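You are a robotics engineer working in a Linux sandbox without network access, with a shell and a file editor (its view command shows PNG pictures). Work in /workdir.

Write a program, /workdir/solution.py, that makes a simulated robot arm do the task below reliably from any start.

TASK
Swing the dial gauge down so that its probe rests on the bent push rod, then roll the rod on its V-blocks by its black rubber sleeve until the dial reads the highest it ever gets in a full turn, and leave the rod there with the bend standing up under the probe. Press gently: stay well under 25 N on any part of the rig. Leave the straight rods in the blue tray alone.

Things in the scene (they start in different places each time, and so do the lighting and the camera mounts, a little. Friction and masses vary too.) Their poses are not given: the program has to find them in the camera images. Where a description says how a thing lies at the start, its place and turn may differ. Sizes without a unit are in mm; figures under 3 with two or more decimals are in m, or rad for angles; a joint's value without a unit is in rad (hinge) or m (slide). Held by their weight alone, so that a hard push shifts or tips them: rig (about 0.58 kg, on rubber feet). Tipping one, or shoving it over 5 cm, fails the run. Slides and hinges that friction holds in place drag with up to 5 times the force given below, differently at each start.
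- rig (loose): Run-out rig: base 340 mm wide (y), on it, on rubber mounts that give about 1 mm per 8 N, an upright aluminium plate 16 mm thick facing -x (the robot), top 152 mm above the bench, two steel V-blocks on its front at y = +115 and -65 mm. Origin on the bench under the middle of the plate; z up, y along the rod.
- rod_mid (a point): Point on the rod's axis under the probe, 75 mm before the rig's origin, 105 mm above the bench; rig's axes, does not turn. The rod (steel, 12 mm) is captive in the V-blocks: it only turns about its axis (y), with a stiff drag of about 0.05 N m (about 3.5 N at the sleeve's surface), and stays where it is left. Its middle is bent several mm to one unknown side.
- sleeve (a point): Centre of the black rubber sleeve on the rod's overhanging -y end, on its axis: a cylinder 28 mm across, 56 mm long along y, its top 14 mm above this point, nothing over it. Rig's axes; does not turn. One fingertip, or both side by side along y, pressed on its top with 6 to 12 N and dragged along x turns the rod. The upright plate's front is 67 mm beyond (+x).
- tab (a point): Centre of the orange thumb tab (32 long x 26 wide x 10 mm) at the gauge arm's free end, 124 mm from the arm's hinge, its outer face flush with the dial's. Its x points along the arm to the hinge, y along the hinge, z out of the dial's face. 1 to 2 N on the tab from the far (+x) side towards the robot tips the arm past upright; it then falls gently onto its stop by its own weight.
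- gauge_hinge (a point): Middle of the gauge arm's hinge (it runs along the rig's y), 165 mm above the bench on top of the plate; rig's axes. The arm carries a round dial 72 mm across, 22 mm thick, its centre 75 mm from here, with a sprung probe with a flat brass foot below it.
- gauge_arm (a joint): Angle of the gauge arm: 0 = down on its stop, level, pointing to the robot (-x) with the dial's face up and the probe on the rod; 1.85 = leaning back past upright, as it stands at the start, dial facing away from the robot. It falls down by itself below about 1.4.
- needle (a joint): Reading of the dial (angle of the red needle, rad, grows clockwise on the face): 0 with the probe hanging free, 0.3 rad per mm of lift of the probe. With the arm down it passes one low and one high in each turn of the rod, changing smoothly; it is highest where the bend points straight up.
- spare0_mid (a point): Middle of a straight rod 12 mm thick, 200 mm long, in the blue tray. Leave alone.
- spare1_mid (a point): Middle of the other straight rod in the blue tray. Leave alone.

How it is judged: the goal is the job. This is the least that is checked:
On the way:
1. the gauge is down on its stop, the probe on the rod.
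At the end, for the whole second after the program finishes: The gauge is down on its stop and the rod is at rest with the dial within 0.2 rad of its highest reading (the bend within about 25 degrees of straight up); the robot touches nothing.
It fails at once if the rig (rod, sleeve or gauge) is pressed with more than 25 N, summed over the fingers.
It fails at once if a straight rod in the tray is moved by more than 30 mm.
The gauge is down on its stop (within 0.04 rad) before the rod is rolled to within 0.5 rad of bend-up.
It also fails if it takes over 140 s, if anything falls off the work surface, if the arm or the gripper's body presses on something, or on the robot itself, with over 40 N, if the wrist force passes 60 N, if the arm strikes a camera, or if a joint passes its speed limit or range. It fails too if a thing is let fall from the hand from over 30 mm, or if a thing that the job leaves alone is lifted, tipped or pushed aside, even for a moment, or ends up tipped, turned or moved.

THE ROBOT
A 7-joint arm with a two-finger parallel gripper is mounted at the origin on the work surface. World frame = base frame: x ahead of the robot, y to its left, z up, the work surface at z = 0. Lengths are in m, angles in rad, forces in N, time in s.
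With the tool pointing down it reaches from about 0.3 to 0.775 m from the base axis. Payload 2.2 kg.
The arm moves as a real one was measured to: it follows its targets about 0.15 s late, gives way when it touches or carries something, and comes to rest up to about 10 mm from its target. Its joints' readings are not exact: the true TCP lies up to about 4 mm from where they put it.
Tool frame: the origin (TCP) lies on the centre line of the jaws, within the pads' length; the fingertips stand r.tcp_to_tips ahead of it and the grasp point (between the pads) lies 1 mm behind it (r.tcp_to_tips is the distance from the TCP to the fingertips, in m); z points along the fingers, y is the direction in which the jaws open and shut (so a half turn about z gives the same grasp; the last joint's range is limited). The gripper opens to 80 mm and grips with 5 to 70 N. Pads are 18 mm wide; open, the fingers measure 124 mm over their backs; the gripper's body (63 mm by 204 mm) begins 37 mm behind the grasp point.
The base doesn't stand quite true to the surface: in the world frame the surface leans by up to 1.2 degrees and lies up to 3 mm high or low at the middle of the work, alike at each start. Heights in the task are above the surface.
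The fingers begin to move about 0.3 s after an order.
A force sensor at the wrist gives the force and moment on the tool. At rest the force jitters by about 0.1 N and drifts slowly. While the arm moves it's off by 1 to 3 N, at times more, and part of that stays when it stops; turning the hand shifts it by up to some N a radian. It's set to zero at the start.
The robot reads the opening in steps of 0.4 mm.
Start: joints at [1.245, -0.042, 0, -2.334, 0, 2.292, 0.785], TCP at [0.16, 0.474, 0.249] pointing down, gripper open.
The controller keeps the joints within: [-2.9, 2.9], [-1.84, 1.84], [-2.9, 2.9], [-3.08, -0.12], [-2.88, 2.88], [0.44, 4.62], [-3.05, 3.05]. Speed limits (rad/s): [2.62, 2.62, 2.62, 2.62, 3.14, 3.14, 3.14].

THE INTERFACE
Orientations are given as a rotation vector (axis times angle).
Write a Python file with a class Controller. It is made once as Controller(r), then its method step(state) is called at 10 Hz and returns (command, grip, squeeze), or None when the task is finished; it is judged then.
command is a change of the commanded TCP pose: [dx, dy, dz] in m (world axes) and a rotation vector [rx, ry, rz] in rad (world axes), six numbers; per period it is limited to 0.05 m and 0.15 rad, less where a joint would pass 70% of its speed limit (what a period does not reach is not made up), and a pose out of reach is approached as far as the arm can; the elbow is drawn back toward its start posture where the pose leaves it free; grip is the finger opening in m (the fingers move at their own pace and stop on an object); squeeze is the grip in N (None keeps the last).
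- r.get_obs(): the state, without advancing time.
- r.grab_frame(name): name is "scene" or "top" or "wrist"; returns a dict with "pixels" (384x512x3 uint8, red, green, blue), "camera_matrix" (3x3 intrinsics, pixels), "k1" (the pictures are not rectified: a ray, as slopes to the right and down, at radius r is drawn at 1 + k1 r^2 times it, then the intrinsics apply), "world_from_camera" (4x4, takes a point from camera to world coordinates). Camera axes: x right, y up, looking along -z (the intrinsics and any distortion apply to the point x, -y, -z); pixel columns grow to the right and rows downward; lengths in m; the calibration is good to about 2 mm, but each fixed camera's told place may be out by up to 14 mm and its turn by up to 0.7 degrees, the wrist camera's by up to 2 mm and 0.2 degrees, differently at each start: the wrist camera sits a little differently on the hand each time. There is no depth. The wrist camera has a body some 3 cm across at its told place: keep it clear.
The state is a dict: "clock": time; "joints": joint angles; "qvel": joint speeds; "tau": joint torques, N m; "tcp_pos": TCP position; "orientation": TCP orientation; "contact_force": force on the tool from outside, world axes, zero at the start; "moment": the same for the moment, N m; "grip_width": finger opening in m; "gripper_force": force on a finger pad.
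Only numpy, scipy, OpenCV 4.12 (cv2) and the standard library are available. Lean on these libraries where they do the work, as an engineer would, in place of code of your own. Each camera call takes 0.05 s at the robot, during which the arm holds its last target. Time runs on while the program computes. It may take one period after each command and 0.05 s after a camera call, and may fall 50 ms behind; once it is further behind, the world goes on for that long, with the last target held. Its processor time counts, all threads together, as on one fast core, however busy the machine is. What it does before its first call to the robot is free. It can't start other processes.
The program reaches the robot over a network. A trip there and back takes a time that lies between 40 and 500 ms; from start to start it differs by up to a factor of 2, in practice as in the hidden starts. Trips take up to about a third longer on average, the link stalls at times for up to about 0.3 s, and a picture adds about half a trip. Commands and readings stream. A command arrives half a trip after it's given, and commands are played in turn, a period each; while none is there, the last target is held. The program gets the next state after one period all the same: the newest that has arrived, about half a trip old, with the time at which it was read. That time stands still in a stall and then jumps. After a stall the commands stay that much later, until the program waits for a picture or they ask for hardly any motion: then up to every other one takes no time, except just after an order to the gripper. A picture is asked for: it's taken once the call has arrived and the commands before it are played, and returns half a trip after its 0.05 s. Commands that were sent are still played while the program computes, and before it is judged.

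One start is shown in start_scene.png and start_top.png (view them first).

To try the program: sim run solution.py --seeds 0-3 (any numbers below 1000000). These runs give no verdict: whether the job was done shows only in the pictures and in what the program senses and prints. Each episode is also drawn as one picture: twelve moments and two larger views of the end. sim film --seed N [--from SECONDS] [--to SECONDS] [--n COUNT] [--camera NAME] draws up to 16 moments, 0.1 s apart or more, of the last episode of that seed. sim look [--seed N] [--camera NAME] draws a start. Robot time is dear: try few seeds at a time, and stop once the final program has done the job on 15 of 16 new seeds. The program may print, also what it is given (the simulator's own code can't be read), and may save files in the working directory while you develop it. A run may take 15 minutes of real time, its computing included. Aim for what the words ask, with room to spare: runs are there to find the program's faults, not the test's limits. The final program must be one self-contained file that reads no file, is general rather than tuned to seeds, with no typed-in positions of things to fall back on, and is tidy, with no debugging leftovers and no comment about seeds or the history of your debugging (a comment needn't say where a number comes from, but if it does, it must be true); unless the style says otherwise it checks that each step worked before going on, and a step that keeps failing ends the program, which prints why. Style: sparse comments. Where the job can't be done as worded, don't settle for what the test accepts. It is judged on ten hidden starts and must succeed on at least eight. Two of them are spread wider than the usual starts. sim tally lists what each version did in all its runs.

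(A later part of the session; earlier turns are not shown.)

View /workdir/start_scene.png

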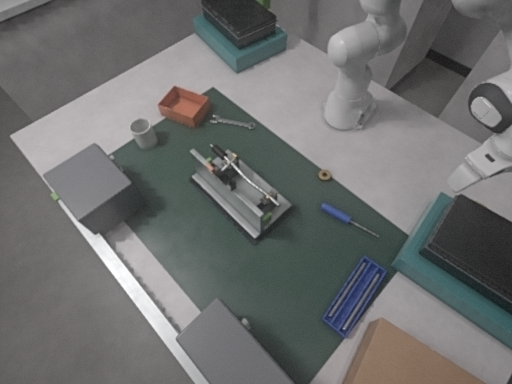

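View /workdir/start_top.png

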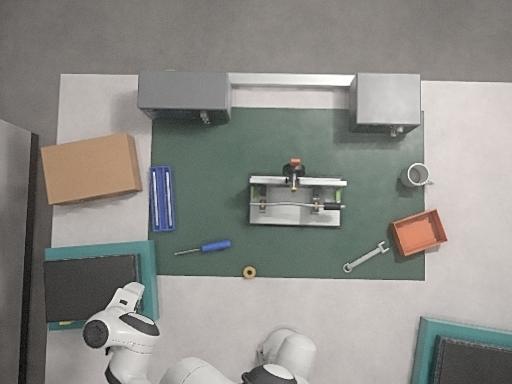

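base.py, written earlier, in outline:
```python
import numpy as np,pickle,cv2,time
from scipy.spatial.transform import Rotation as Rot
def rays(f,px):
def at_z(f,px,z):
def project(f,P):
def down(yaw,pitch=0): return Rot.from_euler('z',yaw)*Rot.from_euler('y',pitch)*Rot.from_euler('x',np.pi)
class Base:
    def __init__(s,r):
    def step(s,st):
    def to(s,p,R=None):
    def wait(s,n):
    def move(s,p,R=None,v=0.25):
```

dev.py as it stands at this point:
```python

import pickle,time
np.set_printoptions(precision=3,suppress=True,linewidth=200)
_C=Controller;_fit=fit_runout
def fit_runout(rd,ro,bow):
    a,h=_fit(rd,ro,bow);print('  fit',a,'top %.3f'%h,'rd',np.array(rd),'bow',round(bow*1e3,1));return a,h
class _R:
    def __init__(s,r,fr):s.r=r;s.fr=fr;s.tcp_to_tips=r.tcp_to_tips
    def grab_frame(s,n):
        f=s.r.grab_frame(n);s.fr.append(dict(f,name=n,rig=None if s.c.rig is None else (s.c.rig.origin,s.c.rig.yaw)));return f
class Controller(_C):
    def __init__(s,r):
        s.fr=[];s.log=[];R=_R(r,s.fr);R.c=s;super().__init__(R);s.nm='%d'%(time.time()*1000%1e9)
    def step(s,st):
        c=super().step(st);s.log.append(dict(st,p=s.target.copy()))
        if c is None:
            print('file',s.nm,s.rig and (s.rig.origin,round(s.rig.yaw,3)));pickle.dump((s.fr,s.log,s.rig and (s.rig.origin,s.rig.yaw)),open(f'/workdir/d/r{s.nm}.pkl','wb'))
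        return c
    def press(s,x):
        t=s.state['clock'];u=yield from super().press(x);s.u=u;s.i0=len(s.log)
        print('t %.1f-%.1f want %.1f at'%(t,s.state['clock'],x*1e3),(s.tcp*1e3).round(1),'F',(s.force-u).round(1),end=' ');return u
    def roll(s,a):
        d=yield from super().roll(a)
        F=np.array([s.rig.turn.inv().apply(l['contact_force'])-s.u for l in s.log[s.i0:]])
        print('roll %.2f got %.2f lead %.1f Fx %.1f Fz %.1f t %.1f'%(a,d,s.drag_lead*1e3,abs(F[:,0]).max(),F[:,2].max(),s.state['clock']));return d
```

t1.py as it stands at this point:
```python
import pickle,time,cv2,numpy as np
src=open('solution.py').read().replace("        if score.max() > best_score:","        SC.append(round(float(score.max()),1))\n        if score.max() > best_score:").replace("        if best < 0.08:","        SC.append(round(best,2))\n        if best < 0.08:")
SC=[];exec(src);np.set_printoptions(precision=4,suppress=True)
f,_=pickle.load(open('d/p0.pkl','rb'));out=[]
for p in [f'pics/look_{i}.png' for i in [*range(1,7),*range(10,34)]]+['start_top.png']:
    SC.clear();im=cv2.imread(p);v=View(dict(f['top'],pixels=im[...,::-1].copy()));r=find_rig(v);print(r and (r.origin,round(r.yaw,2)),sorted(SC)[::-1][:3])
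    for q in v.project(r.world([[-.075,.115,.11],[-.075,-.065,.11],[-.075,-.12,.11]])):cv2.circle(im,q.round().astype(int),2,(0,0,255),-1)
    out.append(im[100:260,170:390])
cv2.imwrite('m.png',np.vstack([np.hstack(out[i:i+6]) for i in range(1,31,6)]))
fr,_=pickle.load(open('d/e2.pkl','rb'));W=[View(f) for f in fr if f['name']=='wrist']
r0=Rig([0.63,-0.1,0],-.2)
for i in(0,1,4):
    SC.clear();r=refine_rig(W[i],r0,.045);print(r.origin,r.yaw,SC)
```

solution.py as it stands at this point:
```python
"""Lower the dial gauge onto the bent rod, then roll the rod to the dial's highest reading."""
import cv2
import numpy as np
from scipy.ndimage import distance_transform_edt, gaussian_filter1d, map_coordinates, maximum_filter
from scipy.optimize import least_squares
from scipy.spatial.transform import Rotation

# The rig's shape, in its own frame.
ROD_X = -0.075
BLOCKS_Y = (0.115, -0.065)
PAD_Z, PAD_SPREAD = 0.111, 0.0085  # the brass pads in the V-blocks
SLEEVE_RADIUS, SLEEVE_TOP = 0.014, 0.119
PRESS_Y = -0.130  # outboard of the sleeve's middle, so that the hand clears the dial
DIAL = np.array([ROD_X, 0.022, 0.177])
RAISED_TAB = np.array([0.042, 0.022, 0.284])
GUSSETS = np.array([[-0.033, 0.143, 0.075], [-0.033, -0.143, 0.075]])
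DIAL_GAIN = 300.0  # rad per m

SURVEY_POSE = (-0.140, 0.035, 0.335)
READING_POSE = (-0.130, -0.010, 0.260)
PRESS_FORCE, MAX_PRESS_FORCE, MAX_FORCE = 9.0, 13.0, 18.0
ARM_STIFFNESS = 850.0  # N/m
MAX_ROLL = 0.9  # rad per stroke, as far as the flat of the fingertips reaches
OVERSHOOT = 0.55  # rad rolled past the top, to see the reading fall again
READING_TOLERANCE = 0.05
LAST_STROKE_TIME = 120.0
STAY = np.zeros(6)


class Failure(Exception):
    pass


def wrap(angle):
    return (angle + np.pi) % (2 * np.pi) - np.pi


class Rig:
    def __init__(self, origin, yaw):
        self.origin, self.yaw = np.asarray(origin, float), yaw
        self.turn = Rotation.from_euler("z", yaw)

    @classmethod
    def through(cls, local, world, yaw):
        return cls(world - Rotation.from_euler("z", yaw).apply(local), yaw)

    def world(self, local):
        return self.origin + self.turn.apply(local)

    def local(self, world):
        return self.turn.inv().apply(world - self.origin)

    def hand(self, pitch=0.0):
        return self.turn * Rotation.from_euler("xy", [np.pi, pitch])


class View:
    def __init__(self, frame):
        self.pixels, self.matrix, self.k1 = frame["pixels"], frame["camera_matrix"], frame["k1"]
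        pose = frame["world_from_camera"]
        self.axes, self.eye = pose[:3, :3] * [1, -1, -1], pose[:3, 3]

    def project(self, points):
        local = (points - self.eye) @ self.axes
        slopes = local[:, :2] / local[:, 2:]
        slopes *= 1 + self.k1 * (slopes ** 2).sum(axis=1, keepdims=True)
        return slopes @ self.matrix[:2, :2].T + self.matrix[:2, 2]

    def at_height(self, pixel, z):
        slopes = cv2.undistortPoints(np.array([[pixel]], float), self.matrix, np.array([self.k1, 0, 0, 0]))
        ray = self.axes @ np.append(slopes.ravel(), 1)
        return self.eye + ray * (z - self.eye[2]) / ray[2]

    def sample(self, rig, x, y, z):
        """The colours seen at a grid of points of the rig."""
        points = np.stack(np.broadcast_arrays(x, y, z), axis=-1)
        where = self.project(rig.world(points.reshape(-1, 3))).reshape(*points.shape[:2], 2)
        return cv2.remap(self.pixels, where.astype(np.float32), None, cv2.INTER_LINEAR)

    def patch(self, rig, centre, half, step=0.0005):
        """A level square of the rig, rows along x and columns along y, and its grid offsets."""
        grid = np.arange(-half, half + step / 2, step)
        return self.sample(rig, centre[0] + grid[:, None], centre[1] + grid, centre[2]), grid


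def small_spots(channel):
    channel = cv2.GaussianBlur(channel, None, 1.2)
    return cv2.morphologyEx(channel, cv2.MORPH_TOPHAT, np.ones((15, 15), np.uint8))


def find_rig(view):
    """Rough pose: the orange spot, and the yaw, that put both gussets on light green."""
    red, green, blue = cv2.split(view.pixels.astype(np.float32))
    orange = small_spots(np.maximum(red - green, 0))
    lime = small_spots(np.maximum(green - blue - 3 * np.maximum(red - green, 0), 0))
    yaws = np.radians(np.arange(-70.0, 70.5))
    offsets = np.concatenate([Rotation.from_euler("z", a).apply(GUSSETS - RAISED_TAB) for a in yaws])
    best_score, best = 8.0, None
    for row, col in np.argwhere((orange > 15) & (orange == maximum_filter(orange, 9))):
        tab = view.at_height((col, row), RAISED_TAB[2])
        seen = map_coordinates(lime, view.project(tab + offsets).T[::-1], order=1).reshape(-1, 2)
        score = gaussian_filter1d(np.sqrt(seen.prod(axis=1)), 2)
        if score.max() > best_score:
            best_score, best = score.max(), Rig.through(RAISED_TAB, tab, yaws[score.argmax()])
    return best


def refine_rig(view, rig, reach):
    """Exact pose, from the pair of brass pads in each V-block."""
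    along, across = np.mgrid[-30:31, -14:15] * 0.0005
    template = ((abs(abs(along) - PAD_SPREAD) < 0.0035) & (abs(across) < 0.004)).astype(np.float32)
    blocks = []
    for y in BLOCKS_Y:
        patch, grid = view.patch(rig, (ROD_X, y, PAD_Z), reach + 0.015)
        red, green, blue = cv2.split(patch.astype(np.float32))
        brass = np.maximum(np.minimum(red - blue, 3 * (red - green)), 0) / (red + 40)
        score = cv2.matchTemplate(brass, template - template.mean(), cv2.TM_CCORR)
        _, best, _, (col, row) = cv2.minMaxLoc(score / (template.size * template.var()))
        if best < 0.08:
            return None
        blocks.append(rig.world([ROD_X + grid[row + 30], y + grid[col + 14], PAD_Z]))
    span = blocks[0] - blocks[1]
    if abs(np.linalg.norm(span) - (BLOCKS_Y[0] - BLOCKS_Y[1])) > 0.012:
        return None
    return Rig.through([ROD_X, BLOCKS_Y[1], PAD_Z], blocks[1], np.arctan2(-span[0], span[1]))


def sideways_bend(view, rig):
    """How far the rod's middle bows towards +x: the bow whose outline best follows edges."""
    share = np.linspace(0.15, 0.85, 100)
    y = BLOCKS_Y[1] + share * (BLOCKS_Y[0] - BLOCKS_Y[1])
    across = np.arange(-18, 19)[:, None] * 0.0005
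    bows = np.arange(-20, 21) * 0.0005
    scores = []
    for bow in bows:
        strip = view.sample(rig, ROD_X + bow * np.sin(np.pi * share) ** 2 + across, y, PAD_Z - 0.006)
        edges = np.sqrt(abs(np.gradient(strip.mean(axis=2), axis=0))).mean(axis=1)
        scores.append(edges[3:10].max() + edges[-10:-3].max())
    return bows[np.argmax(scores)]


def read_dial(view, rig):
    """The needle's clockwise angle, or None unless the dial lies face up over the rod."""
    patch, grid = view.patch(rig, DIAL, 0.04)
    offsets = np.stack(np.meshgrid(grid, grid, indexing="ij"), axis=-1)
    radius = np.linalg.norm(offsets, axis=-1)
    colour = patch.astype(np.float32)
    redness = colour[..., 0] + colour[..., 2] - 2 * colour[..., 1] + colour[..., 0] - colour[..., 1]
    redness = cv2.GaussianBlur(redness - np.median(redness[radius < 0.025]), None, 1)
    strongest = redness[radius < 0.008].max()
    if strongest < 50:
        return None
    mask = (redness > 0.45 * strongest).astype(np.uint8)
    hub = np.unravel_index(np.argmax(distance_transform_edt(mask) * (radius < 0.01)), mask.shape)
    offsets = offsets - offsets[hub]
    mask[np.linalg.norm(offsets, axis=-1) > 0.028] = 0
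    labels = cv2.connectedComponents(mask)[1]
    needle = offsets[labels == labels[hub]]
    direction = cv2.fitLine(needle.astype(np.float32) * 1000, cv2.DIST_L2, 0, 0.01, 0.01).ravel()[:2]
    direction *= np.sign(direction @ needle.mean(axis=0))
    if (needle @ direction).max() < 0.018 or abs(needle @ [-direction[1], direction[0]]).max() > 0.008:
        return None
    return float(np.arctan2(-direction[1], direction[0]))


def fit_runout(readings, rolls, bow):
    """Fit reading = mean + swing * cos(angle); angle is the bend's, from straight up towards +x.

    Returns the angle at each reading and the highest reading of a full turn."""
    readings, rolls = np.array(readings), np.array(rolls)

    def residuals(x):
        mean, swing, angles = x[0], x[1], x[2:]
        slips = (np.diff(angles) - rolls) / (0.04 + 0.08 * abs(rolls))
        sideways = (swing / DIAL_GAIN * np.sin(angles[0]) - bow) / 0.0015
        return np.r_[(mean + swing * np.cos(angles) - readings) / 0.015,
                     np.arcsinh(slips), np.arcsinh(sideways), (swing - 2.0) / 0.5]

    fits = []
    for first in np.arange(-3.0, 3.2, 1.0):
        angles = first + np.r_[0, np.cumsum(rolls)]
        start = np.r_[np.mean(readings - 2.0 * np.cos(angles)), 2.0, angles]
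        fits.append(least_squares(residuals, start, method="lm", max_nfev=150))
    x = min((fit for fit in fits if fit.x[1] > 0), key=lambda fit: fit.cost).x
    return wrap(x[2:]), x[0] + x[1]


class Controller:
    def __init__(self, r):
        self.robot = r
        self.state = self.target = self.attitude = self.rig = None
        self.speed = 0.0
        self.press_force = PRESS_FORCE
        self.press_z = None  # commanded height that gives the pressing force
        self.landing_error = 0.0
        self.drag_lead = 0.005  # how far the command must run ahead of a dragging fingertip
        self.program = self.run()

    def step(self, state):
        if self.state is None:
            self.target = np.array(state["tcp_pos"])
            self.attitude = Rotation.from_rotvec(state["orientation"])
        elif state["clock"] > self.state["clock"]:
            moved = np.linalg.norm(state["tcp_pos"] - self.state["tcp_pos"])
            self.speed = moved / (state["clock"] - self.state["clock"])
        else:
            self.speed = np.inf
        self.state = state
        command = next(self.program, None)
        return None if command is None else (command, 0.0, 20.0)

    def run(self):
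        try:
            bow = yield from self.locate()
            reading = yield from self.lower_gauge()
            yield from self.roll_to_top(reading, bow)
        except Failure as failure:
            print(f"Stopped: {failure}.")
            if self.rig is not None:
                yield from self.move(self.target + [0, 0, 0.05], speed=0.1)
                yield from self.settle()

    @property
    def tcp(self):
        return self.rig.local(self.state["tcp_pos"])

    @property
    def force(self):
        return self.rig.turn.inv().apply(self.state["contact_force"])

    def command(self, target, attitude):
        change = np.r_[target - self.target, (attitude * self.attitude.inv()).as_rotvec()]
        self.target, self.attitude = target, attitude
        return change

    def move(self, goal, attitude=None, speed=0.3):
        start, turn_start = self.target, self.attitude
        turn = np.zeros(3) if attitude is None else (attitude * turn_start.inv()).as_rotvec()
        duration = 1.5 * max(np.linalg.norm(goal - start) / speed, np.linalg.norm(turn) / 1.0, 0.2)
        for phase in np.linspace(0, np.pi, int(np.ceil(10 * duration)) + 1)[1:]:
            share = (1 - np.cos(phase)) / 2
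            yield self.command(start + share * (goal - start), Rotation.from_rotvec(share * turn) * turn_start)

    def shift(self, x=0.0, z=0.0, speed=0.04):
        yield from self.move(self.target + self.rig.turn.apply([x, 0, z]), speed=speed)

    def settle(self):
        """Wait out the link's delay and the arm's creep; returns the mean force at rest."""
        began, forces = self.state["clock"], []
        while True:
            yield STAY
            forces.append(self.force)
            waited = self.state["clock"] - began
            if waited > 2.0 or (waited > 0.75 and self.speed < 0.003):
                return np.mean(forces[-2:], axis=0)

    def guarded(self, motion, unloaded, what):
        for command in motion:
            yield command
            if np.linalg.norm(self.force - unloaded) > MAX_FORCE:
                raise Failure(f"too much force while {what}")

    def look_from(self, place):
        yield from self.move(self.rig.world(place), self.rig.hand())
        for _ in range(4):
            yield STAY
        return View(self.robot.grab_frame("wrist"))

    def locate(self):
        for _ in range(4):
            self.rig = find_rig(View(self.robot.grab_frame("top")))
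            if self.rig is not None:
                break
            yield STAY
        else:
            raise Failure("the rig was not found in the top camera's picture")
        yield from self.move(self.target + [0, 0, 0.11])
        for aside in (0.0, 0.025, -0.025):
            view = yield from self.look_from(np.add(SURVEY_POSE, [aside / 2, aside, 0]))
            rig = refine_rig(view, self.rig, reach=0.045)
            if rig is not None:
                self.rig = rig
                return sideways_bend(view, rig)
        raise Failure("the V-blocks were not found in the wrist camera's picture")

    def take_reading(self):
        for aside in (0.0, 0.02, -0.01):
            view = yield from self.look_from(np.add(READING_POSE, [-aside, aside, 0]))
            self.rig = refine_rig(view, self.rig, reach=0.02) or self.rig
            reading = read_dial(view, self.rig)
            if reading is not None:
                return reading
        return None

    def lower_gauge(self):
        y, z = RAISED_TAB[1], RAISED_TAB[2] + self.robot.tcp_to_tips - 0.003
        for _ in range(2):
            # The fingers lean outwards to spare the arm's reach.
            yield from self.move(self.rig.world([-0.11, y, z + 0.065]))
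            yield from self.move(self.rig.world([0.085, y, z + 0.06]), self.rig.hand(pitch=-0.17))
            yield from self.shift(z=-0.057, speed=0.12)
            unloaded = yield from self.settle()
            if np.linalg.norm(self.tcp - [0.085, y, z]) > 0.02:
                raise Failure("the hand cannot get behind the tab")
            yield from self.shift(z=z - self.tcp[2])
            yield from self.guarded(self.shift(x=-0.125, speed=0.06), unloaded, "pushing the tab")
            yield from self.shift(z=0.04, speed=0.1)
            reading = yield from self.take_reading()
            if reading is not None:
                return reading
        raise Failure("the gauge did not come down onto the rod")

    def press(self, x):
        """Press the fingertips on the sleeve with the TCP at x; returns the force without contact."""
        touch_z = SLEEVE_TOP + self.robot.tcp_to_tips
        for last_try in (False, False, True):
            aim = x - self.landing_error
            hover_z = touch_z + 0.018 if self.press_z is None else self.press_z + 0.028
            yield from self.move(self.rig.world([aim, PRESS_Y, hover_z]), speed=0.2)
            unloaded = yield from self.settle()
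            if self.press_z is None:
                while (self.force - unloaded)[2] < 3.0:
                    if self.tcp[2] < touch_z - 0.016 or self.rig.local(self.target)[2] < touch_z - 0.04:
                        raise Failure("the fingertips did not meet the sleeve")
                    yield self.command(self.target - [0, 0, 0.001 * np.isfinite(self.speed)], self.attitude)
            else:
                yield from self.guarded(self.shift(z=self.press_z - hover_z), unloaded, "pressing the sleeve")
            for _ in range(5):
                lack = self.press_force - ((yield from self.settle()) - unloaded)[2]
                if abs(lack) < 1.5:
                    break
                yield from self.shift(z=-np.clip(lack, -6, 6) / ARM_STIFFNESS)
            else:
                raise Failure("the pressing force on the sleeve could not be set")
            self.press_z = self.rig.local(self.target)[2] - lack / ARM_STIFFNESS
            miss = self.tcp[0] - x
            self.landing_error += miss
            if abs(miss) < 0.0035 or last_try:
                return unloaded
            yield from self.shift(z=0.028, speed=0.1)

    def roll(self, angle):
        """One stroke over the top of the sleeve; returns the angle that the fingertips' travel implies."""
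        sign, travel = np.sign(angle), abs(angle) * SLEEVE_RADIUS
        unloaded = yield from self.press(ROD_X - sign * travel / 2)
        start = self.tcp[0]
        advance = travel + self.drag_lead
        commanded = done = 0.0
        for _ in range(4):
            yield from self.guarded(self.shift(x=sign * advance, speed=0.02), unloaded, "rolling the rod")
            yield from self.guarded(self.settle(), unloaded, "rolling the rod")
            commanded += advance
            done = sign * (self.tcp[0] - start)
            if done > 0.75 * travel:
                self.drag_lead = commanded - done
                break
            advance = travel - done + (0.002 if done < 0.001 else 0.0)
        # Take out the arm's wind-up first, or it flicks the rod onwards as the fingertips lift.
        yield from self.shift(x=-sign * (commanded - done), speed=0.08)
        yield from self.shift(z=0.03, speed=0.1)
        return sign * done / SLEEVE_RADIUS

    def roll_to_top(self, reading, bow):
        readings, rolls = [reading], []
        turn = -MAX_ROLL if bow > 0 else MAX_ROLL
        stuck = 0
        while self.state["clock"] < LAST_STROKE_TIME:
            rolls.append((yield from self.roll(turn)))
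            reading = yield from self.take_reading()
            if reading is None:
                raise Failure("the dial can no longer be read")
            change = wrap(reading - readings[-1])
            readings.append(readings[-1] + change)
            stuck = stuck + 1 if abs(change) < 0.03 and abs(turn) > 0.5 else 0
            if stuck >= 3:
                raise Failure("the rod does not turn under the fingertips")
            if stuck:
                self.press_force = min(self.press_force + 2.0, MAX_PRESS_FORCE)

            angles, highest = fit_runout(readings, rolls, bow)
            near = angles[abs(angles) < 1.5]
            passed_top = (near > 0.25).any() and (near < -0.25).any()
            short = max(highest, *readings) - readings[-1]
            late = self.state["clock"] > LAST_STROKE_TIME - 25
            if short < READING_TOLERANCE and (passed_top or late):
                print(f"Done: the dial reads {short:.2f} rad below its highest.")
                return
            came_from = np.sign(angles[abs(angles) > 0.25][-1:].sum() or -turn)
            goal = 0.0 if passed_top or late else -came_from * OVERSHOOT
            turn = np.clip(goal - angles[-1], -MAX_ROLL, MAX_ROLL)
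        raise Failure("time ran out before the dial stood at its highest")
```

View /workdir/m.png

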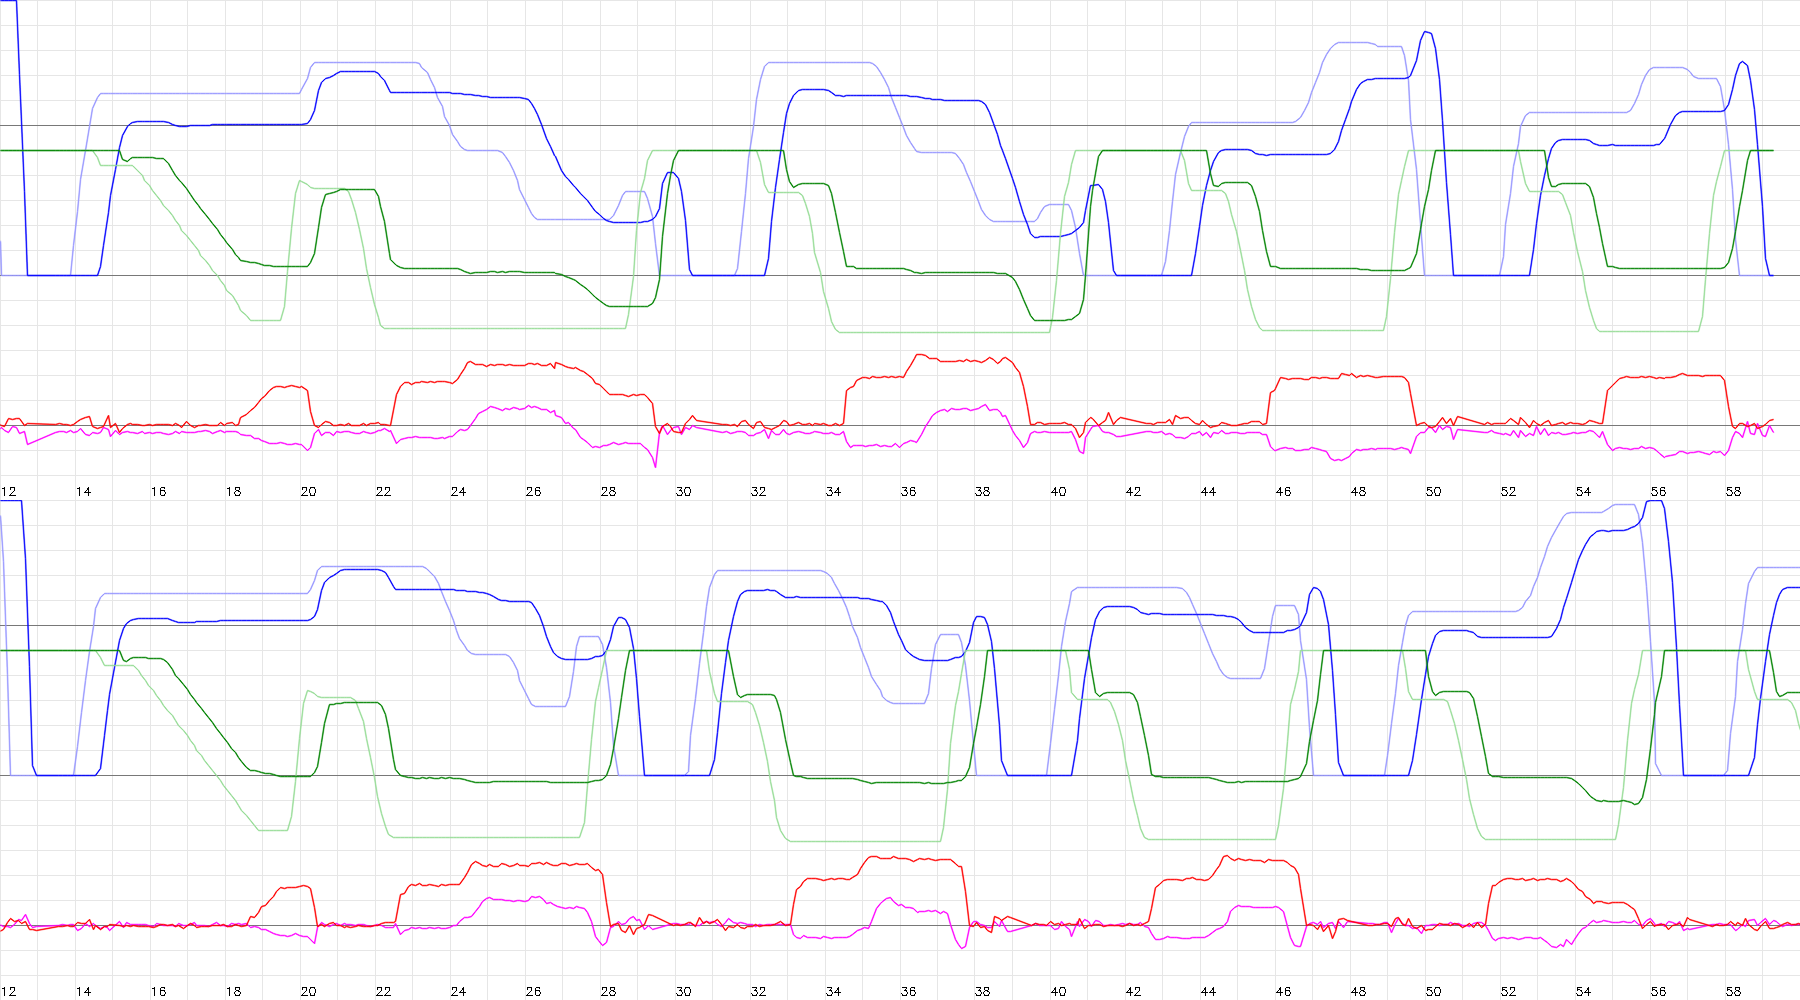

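```bash
cd /workdir; python3 - <<'E'
s=open('solution.py').read()
def rep(a,b):
    global s
    assert s.count(a)==1,a
    s=s.replace(a,b)
rep('''PRESS_FORCE, MAX_PRESS_FORCE, MAX_FORCE = 9.0, 13.0, 18.0
ARM_STIFFNESS = 850.0  # N/m
MAX_ROLL = 0.9  #''','''# By direction of drag along x: dragging towards the robot adds to the pressing force by itself.
PRESS_FORCE = {1: 9.5, -1: 7.0}
MAX_EXTRA_FORCE, MAX_FORCE = 4.0, 19.0
STIFFNESS_X, STIFFNESS_Z = 600.0, 800.0  # of the arm, N/m
MAX_ROLL = 0.85  #''')
rep("READING_TOLERANCE = 0.05","READING_TOLERANCE = 0.04")
rep("(swing - 2.0) / 0.5]","(swing - TYPICAL_SWING) / 0.4]")
rep("readings - 2.0 * np.cos(angles)), 2.0, angles]","readings - TYPICAL_SWING * np.cos(angles)), TYPICAL_SWING, angles]")
rep("DIAL_GAIN = 300.0  # rad per m\n","DIAL_GAIN = 300.0  # rad per m\nTYPICAL_SWING = DIAL_GAIN * 0.006\n")
rep('''        self.press_force = PRESS_FORCE
        self.press_z = None  # commanded height that gives the pressing force
        self.landing_error = 0.0
        self.drag_lead = 0.005  # how far the command must run ahead of a dragging fingertip
''','''        self.extra_force = 0.0
        # The arm's give, updated at each stroke.
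        self.contact_z = None  # commanded height at which the force on the sleeve starts to rise
        self.landing_error = -0.005
        self.drag_lead = {1: 0.0, -1: 0.011}  # how far the command runs ahead of dragging fingertips
''')
a=s.index("    def press(self, x)");b=s.index("    def roll_to_top")
s=s[:a]+'''    def feel_for_sleeve(self, unloaded, touch_z):
        while (self.force - unloaded)[2] < 2.5:
            if self.tcp[2] < touch_z - 0.018 or self.rig.local(self.target)[2] < touch_z - 0.04:
                raise Failure("the fingertips did not meet the sleeve")
            stalled = np.isinf(self.speed)
            yield STAY if stalled else self.command(self.target - [0, 0, 0.0008], self.attitude)

    def press(self, x, force):
        """Press the fingertips on the sleeve with the TCP at x; returns the force without contact."""
        touch_z = SLEEVE_TOP + self.robot.tcp_to_tips
        for last_try in (False, False, True):
            hover_z = (self.contact_z or touch_z) + 0.018
            yield from self.move(self.rig.world([x - self.landing_error, PRESS_Y, hover_z]), speed=0.2)
            unloaded = yield from self.settle()
            if self.contact_z is None:
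                descent = self.feel_for_sleeve(unloaded, touch_z)
            else:
                descent = self.shift(z=self.contact_z - force / STIFFNESS_Z - hover_z)
            yield from self.guarded(descent, unloaded, "pressing the sleeve")
            for _ in range(5):
                pressing = ((yield from self.settle()) - unloaded)[2]
                if abs(force - pressing) < 1.5:
                    break
                yield from self.shift(z=-np.clip(force - pressing, -6, 6) / STIFFNESS_Z)
            else:
                raise Failure("the pressing force on the sleeve could not be set")
            self.contact_z = self.rig.local(self.target)[2] + pressing / STIFFNESS_Z
            miss = self.tcp[0] - x
            self.landing_error += miss
            if abs(miss) < 0.003 or last_try:
                return unloaded
            yield from self.shift(z=0.028, speed=0.1)

    def roll(self, angle):
        """One stroke over the top of the sleeve; returns the angle that the fingertips' travel implies."""
        sign, travel = 1 if angle > 0 else -1, abs(angle) * SLEEVE_RADIUS
        # The stroke lies a little early on the fingertips: past their far edge the sleeve runs away.
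        unloaded = yield from self.press(ROD_X - sign * (travel / 2 + 0.001), PRESS_FORCE[sign] + self.extra_force)
        start = self.tcp[0]
        advance, commanded = travel + self.drag_lead[sign], 0.0
        for _ in range(6):
            yield from self.guarded(self.shift(x=sign * advance, speed=0.02), unloaded, "rolling the rod")
            yield from self.guarded(self.settle(), unloaded, "rolling the rod")
            commanded += advance
            done = sign * (self.tcp[0] - start)
            if done > max(0.7 * travel, 0.0015):
                self.drag_lead[sign] = commanded - done
                break
            advance = max(0.6 * (travel - done), 0.002)
        # Take out the arm's wind-up first, or it flicks the rod onwards as the fingertips lift.
        yield from self.shift(x=(self.force - unloaded)[0] / STIFFNESS_X, speed=0.06)
        yield from self.shift(z=0.03, speed=0.1)
        return sign * done / SLEEVE_RADIUS

'''+s[b:]
rep("self.press_force = min(self.press_force + 2.0, MAX_PRESS_FORCE)","self.extra_force = min(self.extra_force + 2.0, MAX_EXTRA_FORCE)")
rep('''            reading = yield from self.take_reading()
            if reading is not None:
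                return reading
        raise Failure("the gauge''','''            reading = yield from self.take_reading()
            for _ in range(3):
                previous, reading = reading, (yield from self.take_reading())
                if reading is None:
                    break
                if previous is not None and abs(wrap(reading - previous)) < 0.04:
                    return reading
        raise Failure("the gauge''')
open('solution.py','w').write(s)
d=open('dev.py').read().replace("def press(s,x)","def press(s,x,f)").replace("press(x)","press(x,f)").replace("s.drag_lead*1e3","s.drag_lead[1 if a>0 else -1]*1e3")
open('dev.py','w').write(d)
from base import *
f,_=pickle.load(open('d/p0.pkl','rb'))
cv2.imwrite('m.png',cv2.resize(np.hstack([f['top']['pixels'][:280,250:,::-1],f['scene']['pixels'][:280,:260,::-1]]),None,fx=3,fy=3,interpolation=cv2.INTER_CUBIC))
E
cat solution.py dev.py > x.py; sim run x.py --seeds 103,110,121
```

View /workdir/m.png

```text
seed 103: ran (52.21 s, 0.08 s of it while the program computed)
  peaks (forces smoothed over 0.04 s; joint_speed as a share of its limit): {'wrist_N': 13.07, 'joint_speed': 0.4}
  printed:
    t 15.3-23.4 want -68.0 at [ -69.  -125.7  123.2] F [-2.6  0.6  7.1] roll -0.85 got -0.75 lead 15.2 Fx 5.2 Fz 12.2 t 28.2
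      fit [1.087 0.335] top -2.152 rd [-3.1   -2.251] bow 5.0
    t 29.5-34.6 want -68.0 at [ -68.4 -125.3  123.2] F [-2.2  1.1  7.6] roll -0.85 got -0.88 lead 14.8 Fx 5.7 Fz 12.0 t 38.4
      fit [ 1.166  0.44  -0.434] top -2.092 rd [-3.1   -2.251 -2.246] bow 5.0
    t 39.7-45.0 want -79.0 at [ -78.9 -125.6  122.6] F [-3.7  1.1 11.3] roll 0.43 got 0.43 lead 2.1 Fx 5.2 Fz 11.8 t 48.4
      fit [ 1.167  0.43  -0.424  0.006] top -2.101 rd [-3.1   -2.251 -2.246 -2.102] bow 5.0
    Done: the dial reads 0.00 rad below its highest.
    file 221294398 (array([0.67 , 0.017, 0.   ]), np.float64(0.206))
seed 110: ran (50.59 s)
  peaks (forces smoothed over 0.04 s; joint_speed as a share of its limit): {'wrist_N': 15.11, 'joint_speed': 0.38}
  printed:
    t 15.5-24.7 want -81.9 at [ -79.7 -123.1  119.8] F [-1.8  2.4  9.4] roll 0.85 got 0.76 lead 3.9 Fx 4.9 Fz 10.1 t 28.5
      fit [-1.126 -0.366] top -2.091 rd [-3.075 -2.205] bow -4.5
    t 29.9-34.9 want -81.9 at [ -80.8 -121.6  119.7] F [-1.8  2.3  9.9] roll 0.85 got 0.81 lead 4.4 Fx 5.1 Fz 10.6 t 37.8
      fit [-1.108 -0.342  0.472] top -2.104 rd [-3.075 -2.205 -2.295] bow -4.5
    t 39.2-44.0 want -70.7 at [ -70.6 -121.4  120.2] F [-2.   2.3  7. ] roll -0.47 got -0.45 lead 11.3 Fx 4.4 Fz 12.0 t 47.1
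      fit [-1.108 -0.343  0.472  0.022] top -2.103 rd [-3.075 -2.205 -2.295 -2.104] bow -4.5
    Done: the dial reads 0.00 rad below its highest.
    file 221294433 (array([ 0.565, -0.162,  0.   ]), np.float64(0.443))
seed 121: ran (69.73 s)
  peaks (forces smoothed over 0.04 s; joint_speed as a share of its limit): {'wrist_N': 13.78, 'joint_speed': 0.37}
  printed:
    t 15.0-24.1 want -81.9 at [ -80.9 -124.9  123.5] F [-2.   1.7  9.7] roll 0.85 got 0.63 lead 3.1 Fx 4.4 Fz 10.1 t 26.8
      fit [-1.034 -0.402] top 1.595 rd [0.739 1.456] bow -4.5
    t 28.1-33.3 want -81.9 at [ -81.4 -123.8  123.5] F [-2.5  2.7  8.9] roll 0.85 got 0.82 lead 3.6 Fx 5.4 Fz 9.8 t 36.3
      fit [-2.646 -2.065 -1.237] top 4.071 rd [0.739 1.456 2.878] bow -4.5
    t 37.6-42.8 want -81.9 at [ -82.  -123.8  123.4] F [-2.8  2.5  9.9] roll 0.85 got 0.89 lead 3.0 Fx 6.0 Fz 10.2 t 45.9
      fit [-2.69  -2.1   -1.29  -0.396] top 4.193 rd [0.739 1.456 2.878 4.053] bow -4.5
    t 47.1-52.3 want -81.9 at [ -81.9 -123.9  123.4] F [-2.6  2.5  9.3] roll 0.85 got 0.88 lead 2.6 Fx 4.4 Fz 9.9 t 55.3
      fit [-2.682 -2.095 -1.284 -0.379  0.507] top 4.182 rd [0.739 1.456 2.878 4.053 3.953] bow -4.5
    t 56.7-61.7 want -70.5 at [ -70.4 -123.6  123.6] F [-2.1  1.6  6.7] roll -0.51 got -0.52 lead 12.9 Fx 5.4 Fz 11.4 t 66.0
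      fit [-2.682 -2.096 -1.285 -0.383  0.51  -0.005] top 4.185 rd [0.739 1.456 2.878 4.053 3.953 4.185] bow -4.5
    Done: the dial reads 0.00 rad below its highest.
    file 221294415 (array([0.589, 0.07 , 0.   ]), np.float64(0.589))
seed 103 drawn, picture: /workdir/pics/film_9_103.png
seed 110 drawn, picture: /workdir/pics/film_9_110.png
seed 121 drawn, picture: /workdir/pics/film_9_121.png
3 run
```

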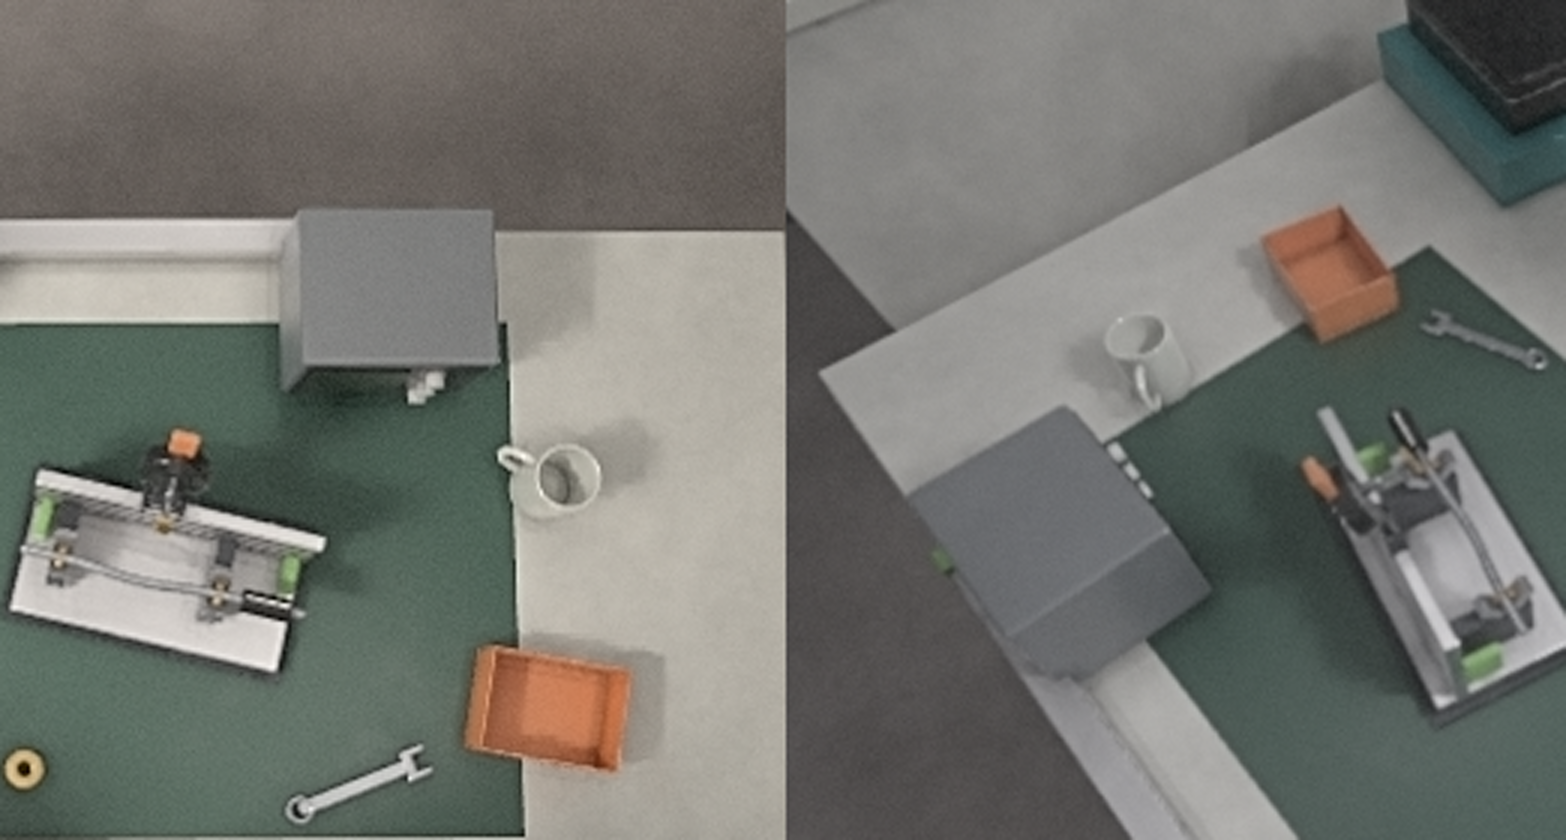

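```bash
cd /workdir; python3 - <<'E'
s=open('solution.py').read()
def rep(a,b):
    global s
    assert s.count(a)==1,a
    s=s.replace(a,b)
rep("self.landing_error = -0.005","self.landing_error = np.array([-0.005, 0.005])")
rep("self.rig.world([x - self.landing_error, PRESS_Y, hover_z])","self.rig.world([*(spot - self.landing_error), hover_z])")
rep("        touch_z = SLEEVE_TOP + self.robot.tcp_to_tips\n","        spot, touch_z = np.array([x, PRESS_Y]), SLEEVE_TOP + self.robot.tcp_to_tips\n")
rep("miss = self.tcp[0] - x","miss = self.tcp[:2] - spot")
rep("if abs(miss) < 0.003 or last_try:","if (abs(miss) < [0.003, 0.007]).all() or last_try:")
a=s.index("        y, z = RAISED_TAB[1]");b=s.index("            yield from self.guarded(self.shift(x=-0.125")
s=s[:a]+'''        behind = RAISED_TAB + [0.043, 0, self.robot.tcp_to_tips - 0.003]
        above = behind + [0, 0, 0.05]
        # The fingers lean outwards to spare the arm's reach.
        lean = np.interp(np.linalg.norm(self.rig.world(behind)[:2]), [0.75, 0.80], [0.17, 0.33])
        for _ in range(2):
            yield from self.move(self.rig.world([-0.11, above[1], above[2] + 0.01]))
            yield from self.move(self.rig.world(above), self.rig.hand(pitch=-lean))
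            yield from self.settle()
            yield from self.move(self.target + self.rig.turn.apply(above - self.tcp))
            unloaded = yield from self.settle()
            if np.linalg.norm(self.tcp - above) > 0.014:
                raise Failure("the hand cannot get behind the tab")
            yield from self.guarded(self.shift(z=-0.047, speed=0.08), unloaded, "reaching behind the tab")
            yield from self.settle()
            yield from self.shift(z=behind[2] - self.tcp[2])
'''+s[b:]
rep('''            if stuck >= 3:''','''            if stuck >= 4:''')
rep("            if stuck:\n","            if stuck >= 2:\n")
rep('''            near = angles[abs(angles) < 1.5]
            passed_top = (near > 0.25).any() and (near < -0.25).any()
''','''            flank = angles[(abs(angles) > 0.25) & (abs(angles) < 1.5)]
            passed_top = (flank > 0).any() and (flank < 0).any()
''')
rep('''            if short < READING_TOLERANCE and (passed_top or late):''','''            if short < READING_TOLERANCE and np.ptp(readings) > 0.1 and (passed_top or late):''')
rep('''            came_from = np.sign(angles[abs(angles) > 0.25][-1:].sum() or -turn)
            goal = 0.0 if passed_top or late else -came_from * OVERSHOOT
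''','''            goal = 0.0 if passed_top or late else -np.sign(flank[-1] if flank.size else angles[-1]) * OVERSHOOT
''')
open('solution.py','w').write(s)
E
cat solution.py dev.py > x.py; sim run x.py --seeds 102,100; sed 's/\[0.17, 0.33\]/[0.33, 0.33]/' x.py > x2.py; sim run x2.py --seeds 4; sim film --seed 4 --from 9 --to 17 --n 12 --camera scene
```

```text
seed 102: ran (63.65 s)
  peaks (forces smoothed over 0.04 s; joint_speed as a share of its limit): {'wrist_N': 11.79, 'joint_speed': 0.33}
  printed:
    t 17.0-25.3 want -81.9 at [ -81.5 -133.2  121.2] F [-4.   0.8  8.6] roll 0.85 got 0.81 lead 2.9 Fx 5.4 Fz 9.2 t 29.3
      fit [-2.472 -1.642] top 4.460 rd [1.116 2.453] bow -3.5
    t 30.7-35.7 want -81.9 at [ -82.2 -128.5  121.1] F [-4.4  0.5 10.1] roll 0.85 got 0.91 lead 2.1 Fx 6.0 Fz 10.3 t 38.8
      fit [-2.4   -1.566 -0.664] top 4.246 rd [1.116 2.453 3.863] bow -3.5
    t 40.1-45.2 want -81.9 at [ -82.2 -130.   121.2] F [-4.7  1.   9.2] roll 0.85 got 0.88 lead 1.6 Fx 5.1 Fz 9.3 t 48.2
      fit [-2.36  -1.534 -0.603  0.285] top 4.179 rd [1.116 2.453 3.863 4.107] bow -3.5
    t 49.6-54.6 want -72.0 at [ -71.8 -130.1  121.4] F [-3.   0.4  7.5] roll -0.29 got -0.34 lead 14.2 Fx 4.8 Fz 11.9 t 59.9
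      fit [-2.36  -1.535 -0.607  0.293 -0.047] top 4.184 rd [1.116 2.453 3.863 4.107 4.182] bow -3.5
    Done: the dial reads 0.00 rad below its highest.
    file 221397173 (array([ 0.501, -0.006,  0.   ]), np.float64(-0.109))
seed 100: ran (52.04 s)
  peaks (forces smoothed over 0.04 s; joint_speed as a share of its limit): {'wrist_N': 11.76, 'joint_speed': 0.3}
  printed:
    t 16.4-24.2 want -81.9 at [ -81.7 -134.2  123.6] F [-3.8 -0.1  8.1] roll 0.85 got 0.77 lead 3.5 Fx 6.0 Fz 8.8 t 28.1
      fit [-1.155 -0.386] top -2.068 rd [-3.116 -2.197] bow -5.0
    t 29.5-34.5 want -81.9 at [ -82.3 -128.7  123.2] F [-4.1  0.4  9.8] roll 0.85 got 1.02 lead 1.1 Fx 5.5 Fz 10.2 t 37.5
      fit [-1.101 -0.315  0.713] top -2.107 rd [-3.116 -2.197 -2.557] bow -5.0
    t 38.9-44.0 want -69.0 at [ -68.9 -130.1  124. ] F [-3.3  0.1  7.1] roll -0.71 got -0.62 lead 14.5 Fx 5.0 Fz 11.7 t 48.5
      fit [-1.102 -0.304  0.71   0.095] top -2.115 rd [-3.116 -2.197 -2.557 -2.124] bow -5.0
    Done: the dial reads 0.01 rad below its highest.
    file 221397173 (array([0.52 , 0.155, 0.   ]), np.float64(0.086))
seed 100 drawn, picture: /workdir/pics/film_11_100.png
seed 102 drawn, picture: /workdir/pics/film_11_102.png
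2 run
seed 4: ran (69.17 s)
  peaks (forces smoothed over 0.04 s; joint_speed as a share of its limit): {'wrist_N': 11.65, 'joint_speed': 0.26}
  printed:
    t 16.4-24.8 want -81.9 at [ -81.9 -135.2  123.5] F [-2.7 -1.1  9.6] roll 0.85 got 0.78 lead 3.7 Fx 5.0 Fz 10.0 t 28.6
      fit [-2.73  -1.933] top 4.339 rd [0.774 1.821] bow -2.0
    t 30.0-34.7 want -81.9 at [ -82.3 -130.4  123.6] F [-2.9 -1.2  9.9] roll 0.85 got 0.92 lead 2.7 Fx 5.5 Fz 10.3 t 37.6
      fit [-2.718 -1.919 -1.005] top 4.282 rd [0.774 1.821 3.43 ] bow -2.0
    t 39.0-43.8 want -81.9 at [ -82.  -130.1  123.7] F [-3.2 -1.9  9.6] roll 0.85 got 0.85 lead 2.7 Fx 6.0 Fz 9.9 t 46.6
      fit [-2.687 -1.892 -0.953 -0.101] top 4.185 rd [0.774 1.821 3.43  4.176] bow -2.0
    t 47.9-52.8 want -80.6 at [ -80.8 -130.1  123.7] F [-3.3 -1.3  9.5] roll 0.65 got 0.62 lead 3.1 Fx 5.0 Fz 9.7 t 55.4
      fit [-2.678 -1.888 -0.949 -0.069  0.57 ] top 4.180 rd [0.774 1.821 3.43  4.176 3.895] bow -2.0
    t 56.7-61.4 want -70.0 at [ -71.  -130.3  124.4] F [-2.4 -1.4  6.4] roll -0.57 got -0.48 lead 14.7 Fx 4.9 Fz 11.5 t 65.8
      fit [-2.679 -1.888 -0.947 -0.064  0.569  0.104] top 4.177 rd [0.774 1.821 3.43  4.176 3.895 4.165] bow -2.0
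    Done: the dial reads 0.01 rad below its highest.
    file 221455873 (array([0.67 , 0.068, 0.   ]), np.float64(-0.35))
seed 4 drawn, picture: /workdir/pics/film_12_4.png
1 run
picture: /workdir/pics/part_1_4.png
```

View /workdir/pics/part_1_4.png

```bash
cd /workdir; cat > t2.py <<'E'
import pickle,glob,sys,cv2,numpy as np
src=open('solution.py').read().replace("        if best < 0.08:","        SC.append(round(best,2))\n        if best < 0.08:").replace("    if strongest < 50:","    SC.append(int(strongest))\n    if strongest < 50:")
SC=[];exec(src);np.set_printoptions(precision=1,suppress=True,linewidth=200)
out=[]
for p in sorted(glob.glob('d/r*.pkl')):
    fr,log,(o,yaw)=pickle.load(open(p,'rb'));R=Rig(o,yaw);W=[f for f in fr if f['name']=='wrist'];s=[];ims=[]
    for i,f in enumerate(W):
        SC.clear();v=View(f);r=refine_rig(v,Rig(*f['rig']),.045 if i==0 else .02);d=read_dial(v,R) if i else 0
        s.append((r and tuple(float(x) for x in (R.local(r.world([-.075,-.13,0]))[:2]*1e3+[75,130]).round(1)),list(SC)))
    t=np.array([l['clock'] for l in log]);X=np.array([R.local(l['tcp_pos']) for l in log]);F=np.array([R.turn.inv().apply(l['contact_force']) for l in log])
    k=np.where((X[:,2]<.3)&(X[:,0]>.07))[0];k0=k[-1];k1=k0+np.argmax(X[k0:,0]<0)
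    print(p,len(W),s[:2],s[-1],'push z',X[k0:k1,2].min().round(3),X[k0:k1,2].max().round(3),'y',X[k0,1].round(3),'dF',abs(F[k0:k1]-F[k0]).max(0))
    out.append(np.hstack([cv2.resize(W[j]['pixels'][:260,:,::-1],None,fx=.75,fy=.75) for j in(0,-1)]))
if len(out)%2:out.append(out[0]*0)
cv2.imwrite('m.png',np.vstack([np.hstack(out[i:i+2]) for i in range(0,len(out),2)]))
E
python3 t2.py
```

View /workdir/m.png

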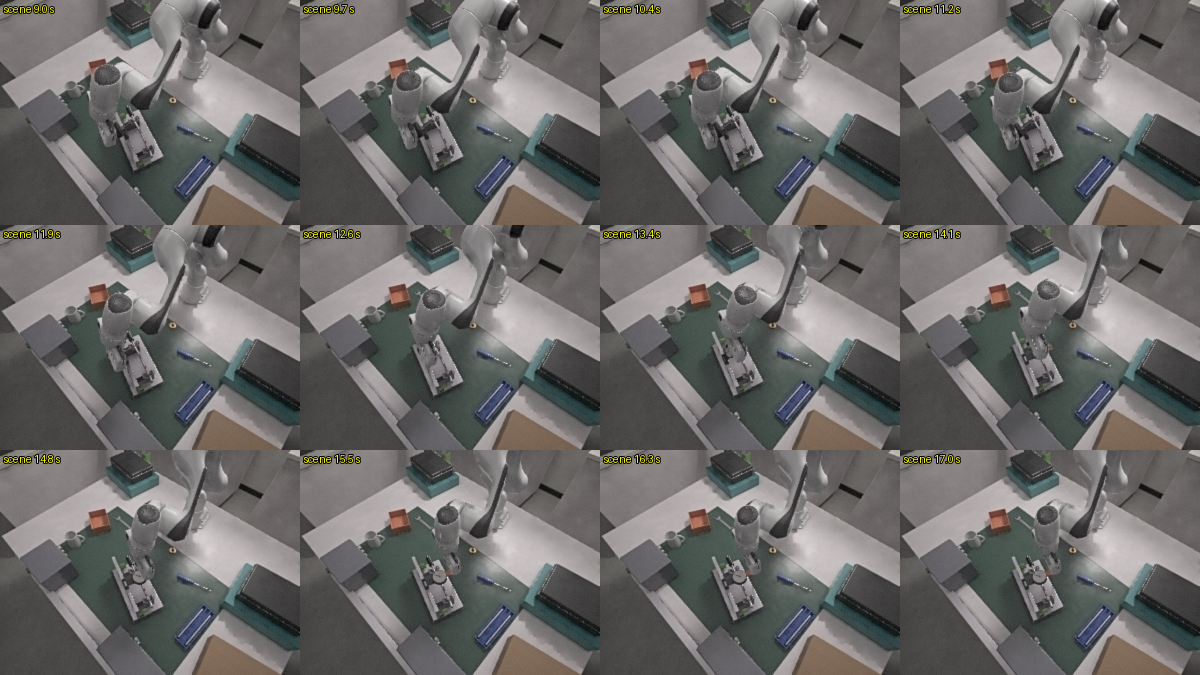

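```text
d/r221139150.pkl 8 [((-0.2, 0.5), [0.17, 0.18]), ((0.0, -0.0), [0.18, 0.21, 214])] ((0.0, 0.0), [0.19, 0.21, 214]) push z 0.286 0.291 y 0.023 dF [2.6 1.  3.3]
d/r221139223.pkl 6 [((0.5, 0.5), [0.19, 0.17]), ((0.0, 0.0), [0.23, 0.2, 183])] ((0.0, 0.0), [0.23, 0.19, 181]) push z 0.287 0.291 y 0.023 dF [1.8 1.  2.9]
d/r221139437.pkl 6 [((-0.5, -0.5), [0.17, 0.17]), ((-0.0, -0.0), [0.21, 0.21, 201])] ((0.0, 0.0), [0.22, 0.21, 203]) push z 0.287 0.291 y 0.023 dF [2.2 0.9 4.2]
d/r221294398.pkl 6 [((0.2, 0.5), [0.16, 0.16]), ((-0.3, -0.0), [0.19, 0.19, 168])] ((-0.0, -0.0), [0.19, 0.19, 168]) push z 0.287 0.291 y 0.024 dF [1.5 0.5 2.5]
d/r221294415.pkl 8 [((-0.4, -2.0), [0.18, 0.17]), ((-0.0, -0.0), [0.22, 0.15, 233])] ((-0.0, -0.0), [0.22, 0.16, 245]) push z 0.286 0.29 y 0.018 dF [2.9 1.2 3.6]
d/r221294433.pkl 6 [((-0.4, 1.5), [0.21, 0.21]), ((-0.7, 0.5), [0.24, 0.24, 254])] ((-0.0, -0.0), [0.24, 0.23, 251]) push z 0.285 0.29 y 0.022 dF [2.8 0.9 3.6]
d/r221397173.pkl 7 [((0.7, 1.0), [0.17, 0.18]), ((-0.0, -0.0), [0.2, 0.21, 218])] ((-0.0, -0.0), [0.19, 0.21, 215]) push z 0.284 0.289 y 0.024 dF [2.8 1.5 3.8]
d/r221455873.pkl 8 [((-0.7, 1.0), [0.19, 0.19]), ((-0.7, 0.0), [0.23, 0.22, 160])] ((-0.0, 0.0), [0.23, 0.22, 163]) push z 0.286 0.292 y 0.025 dF [2.8 1.7 5.2]
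```

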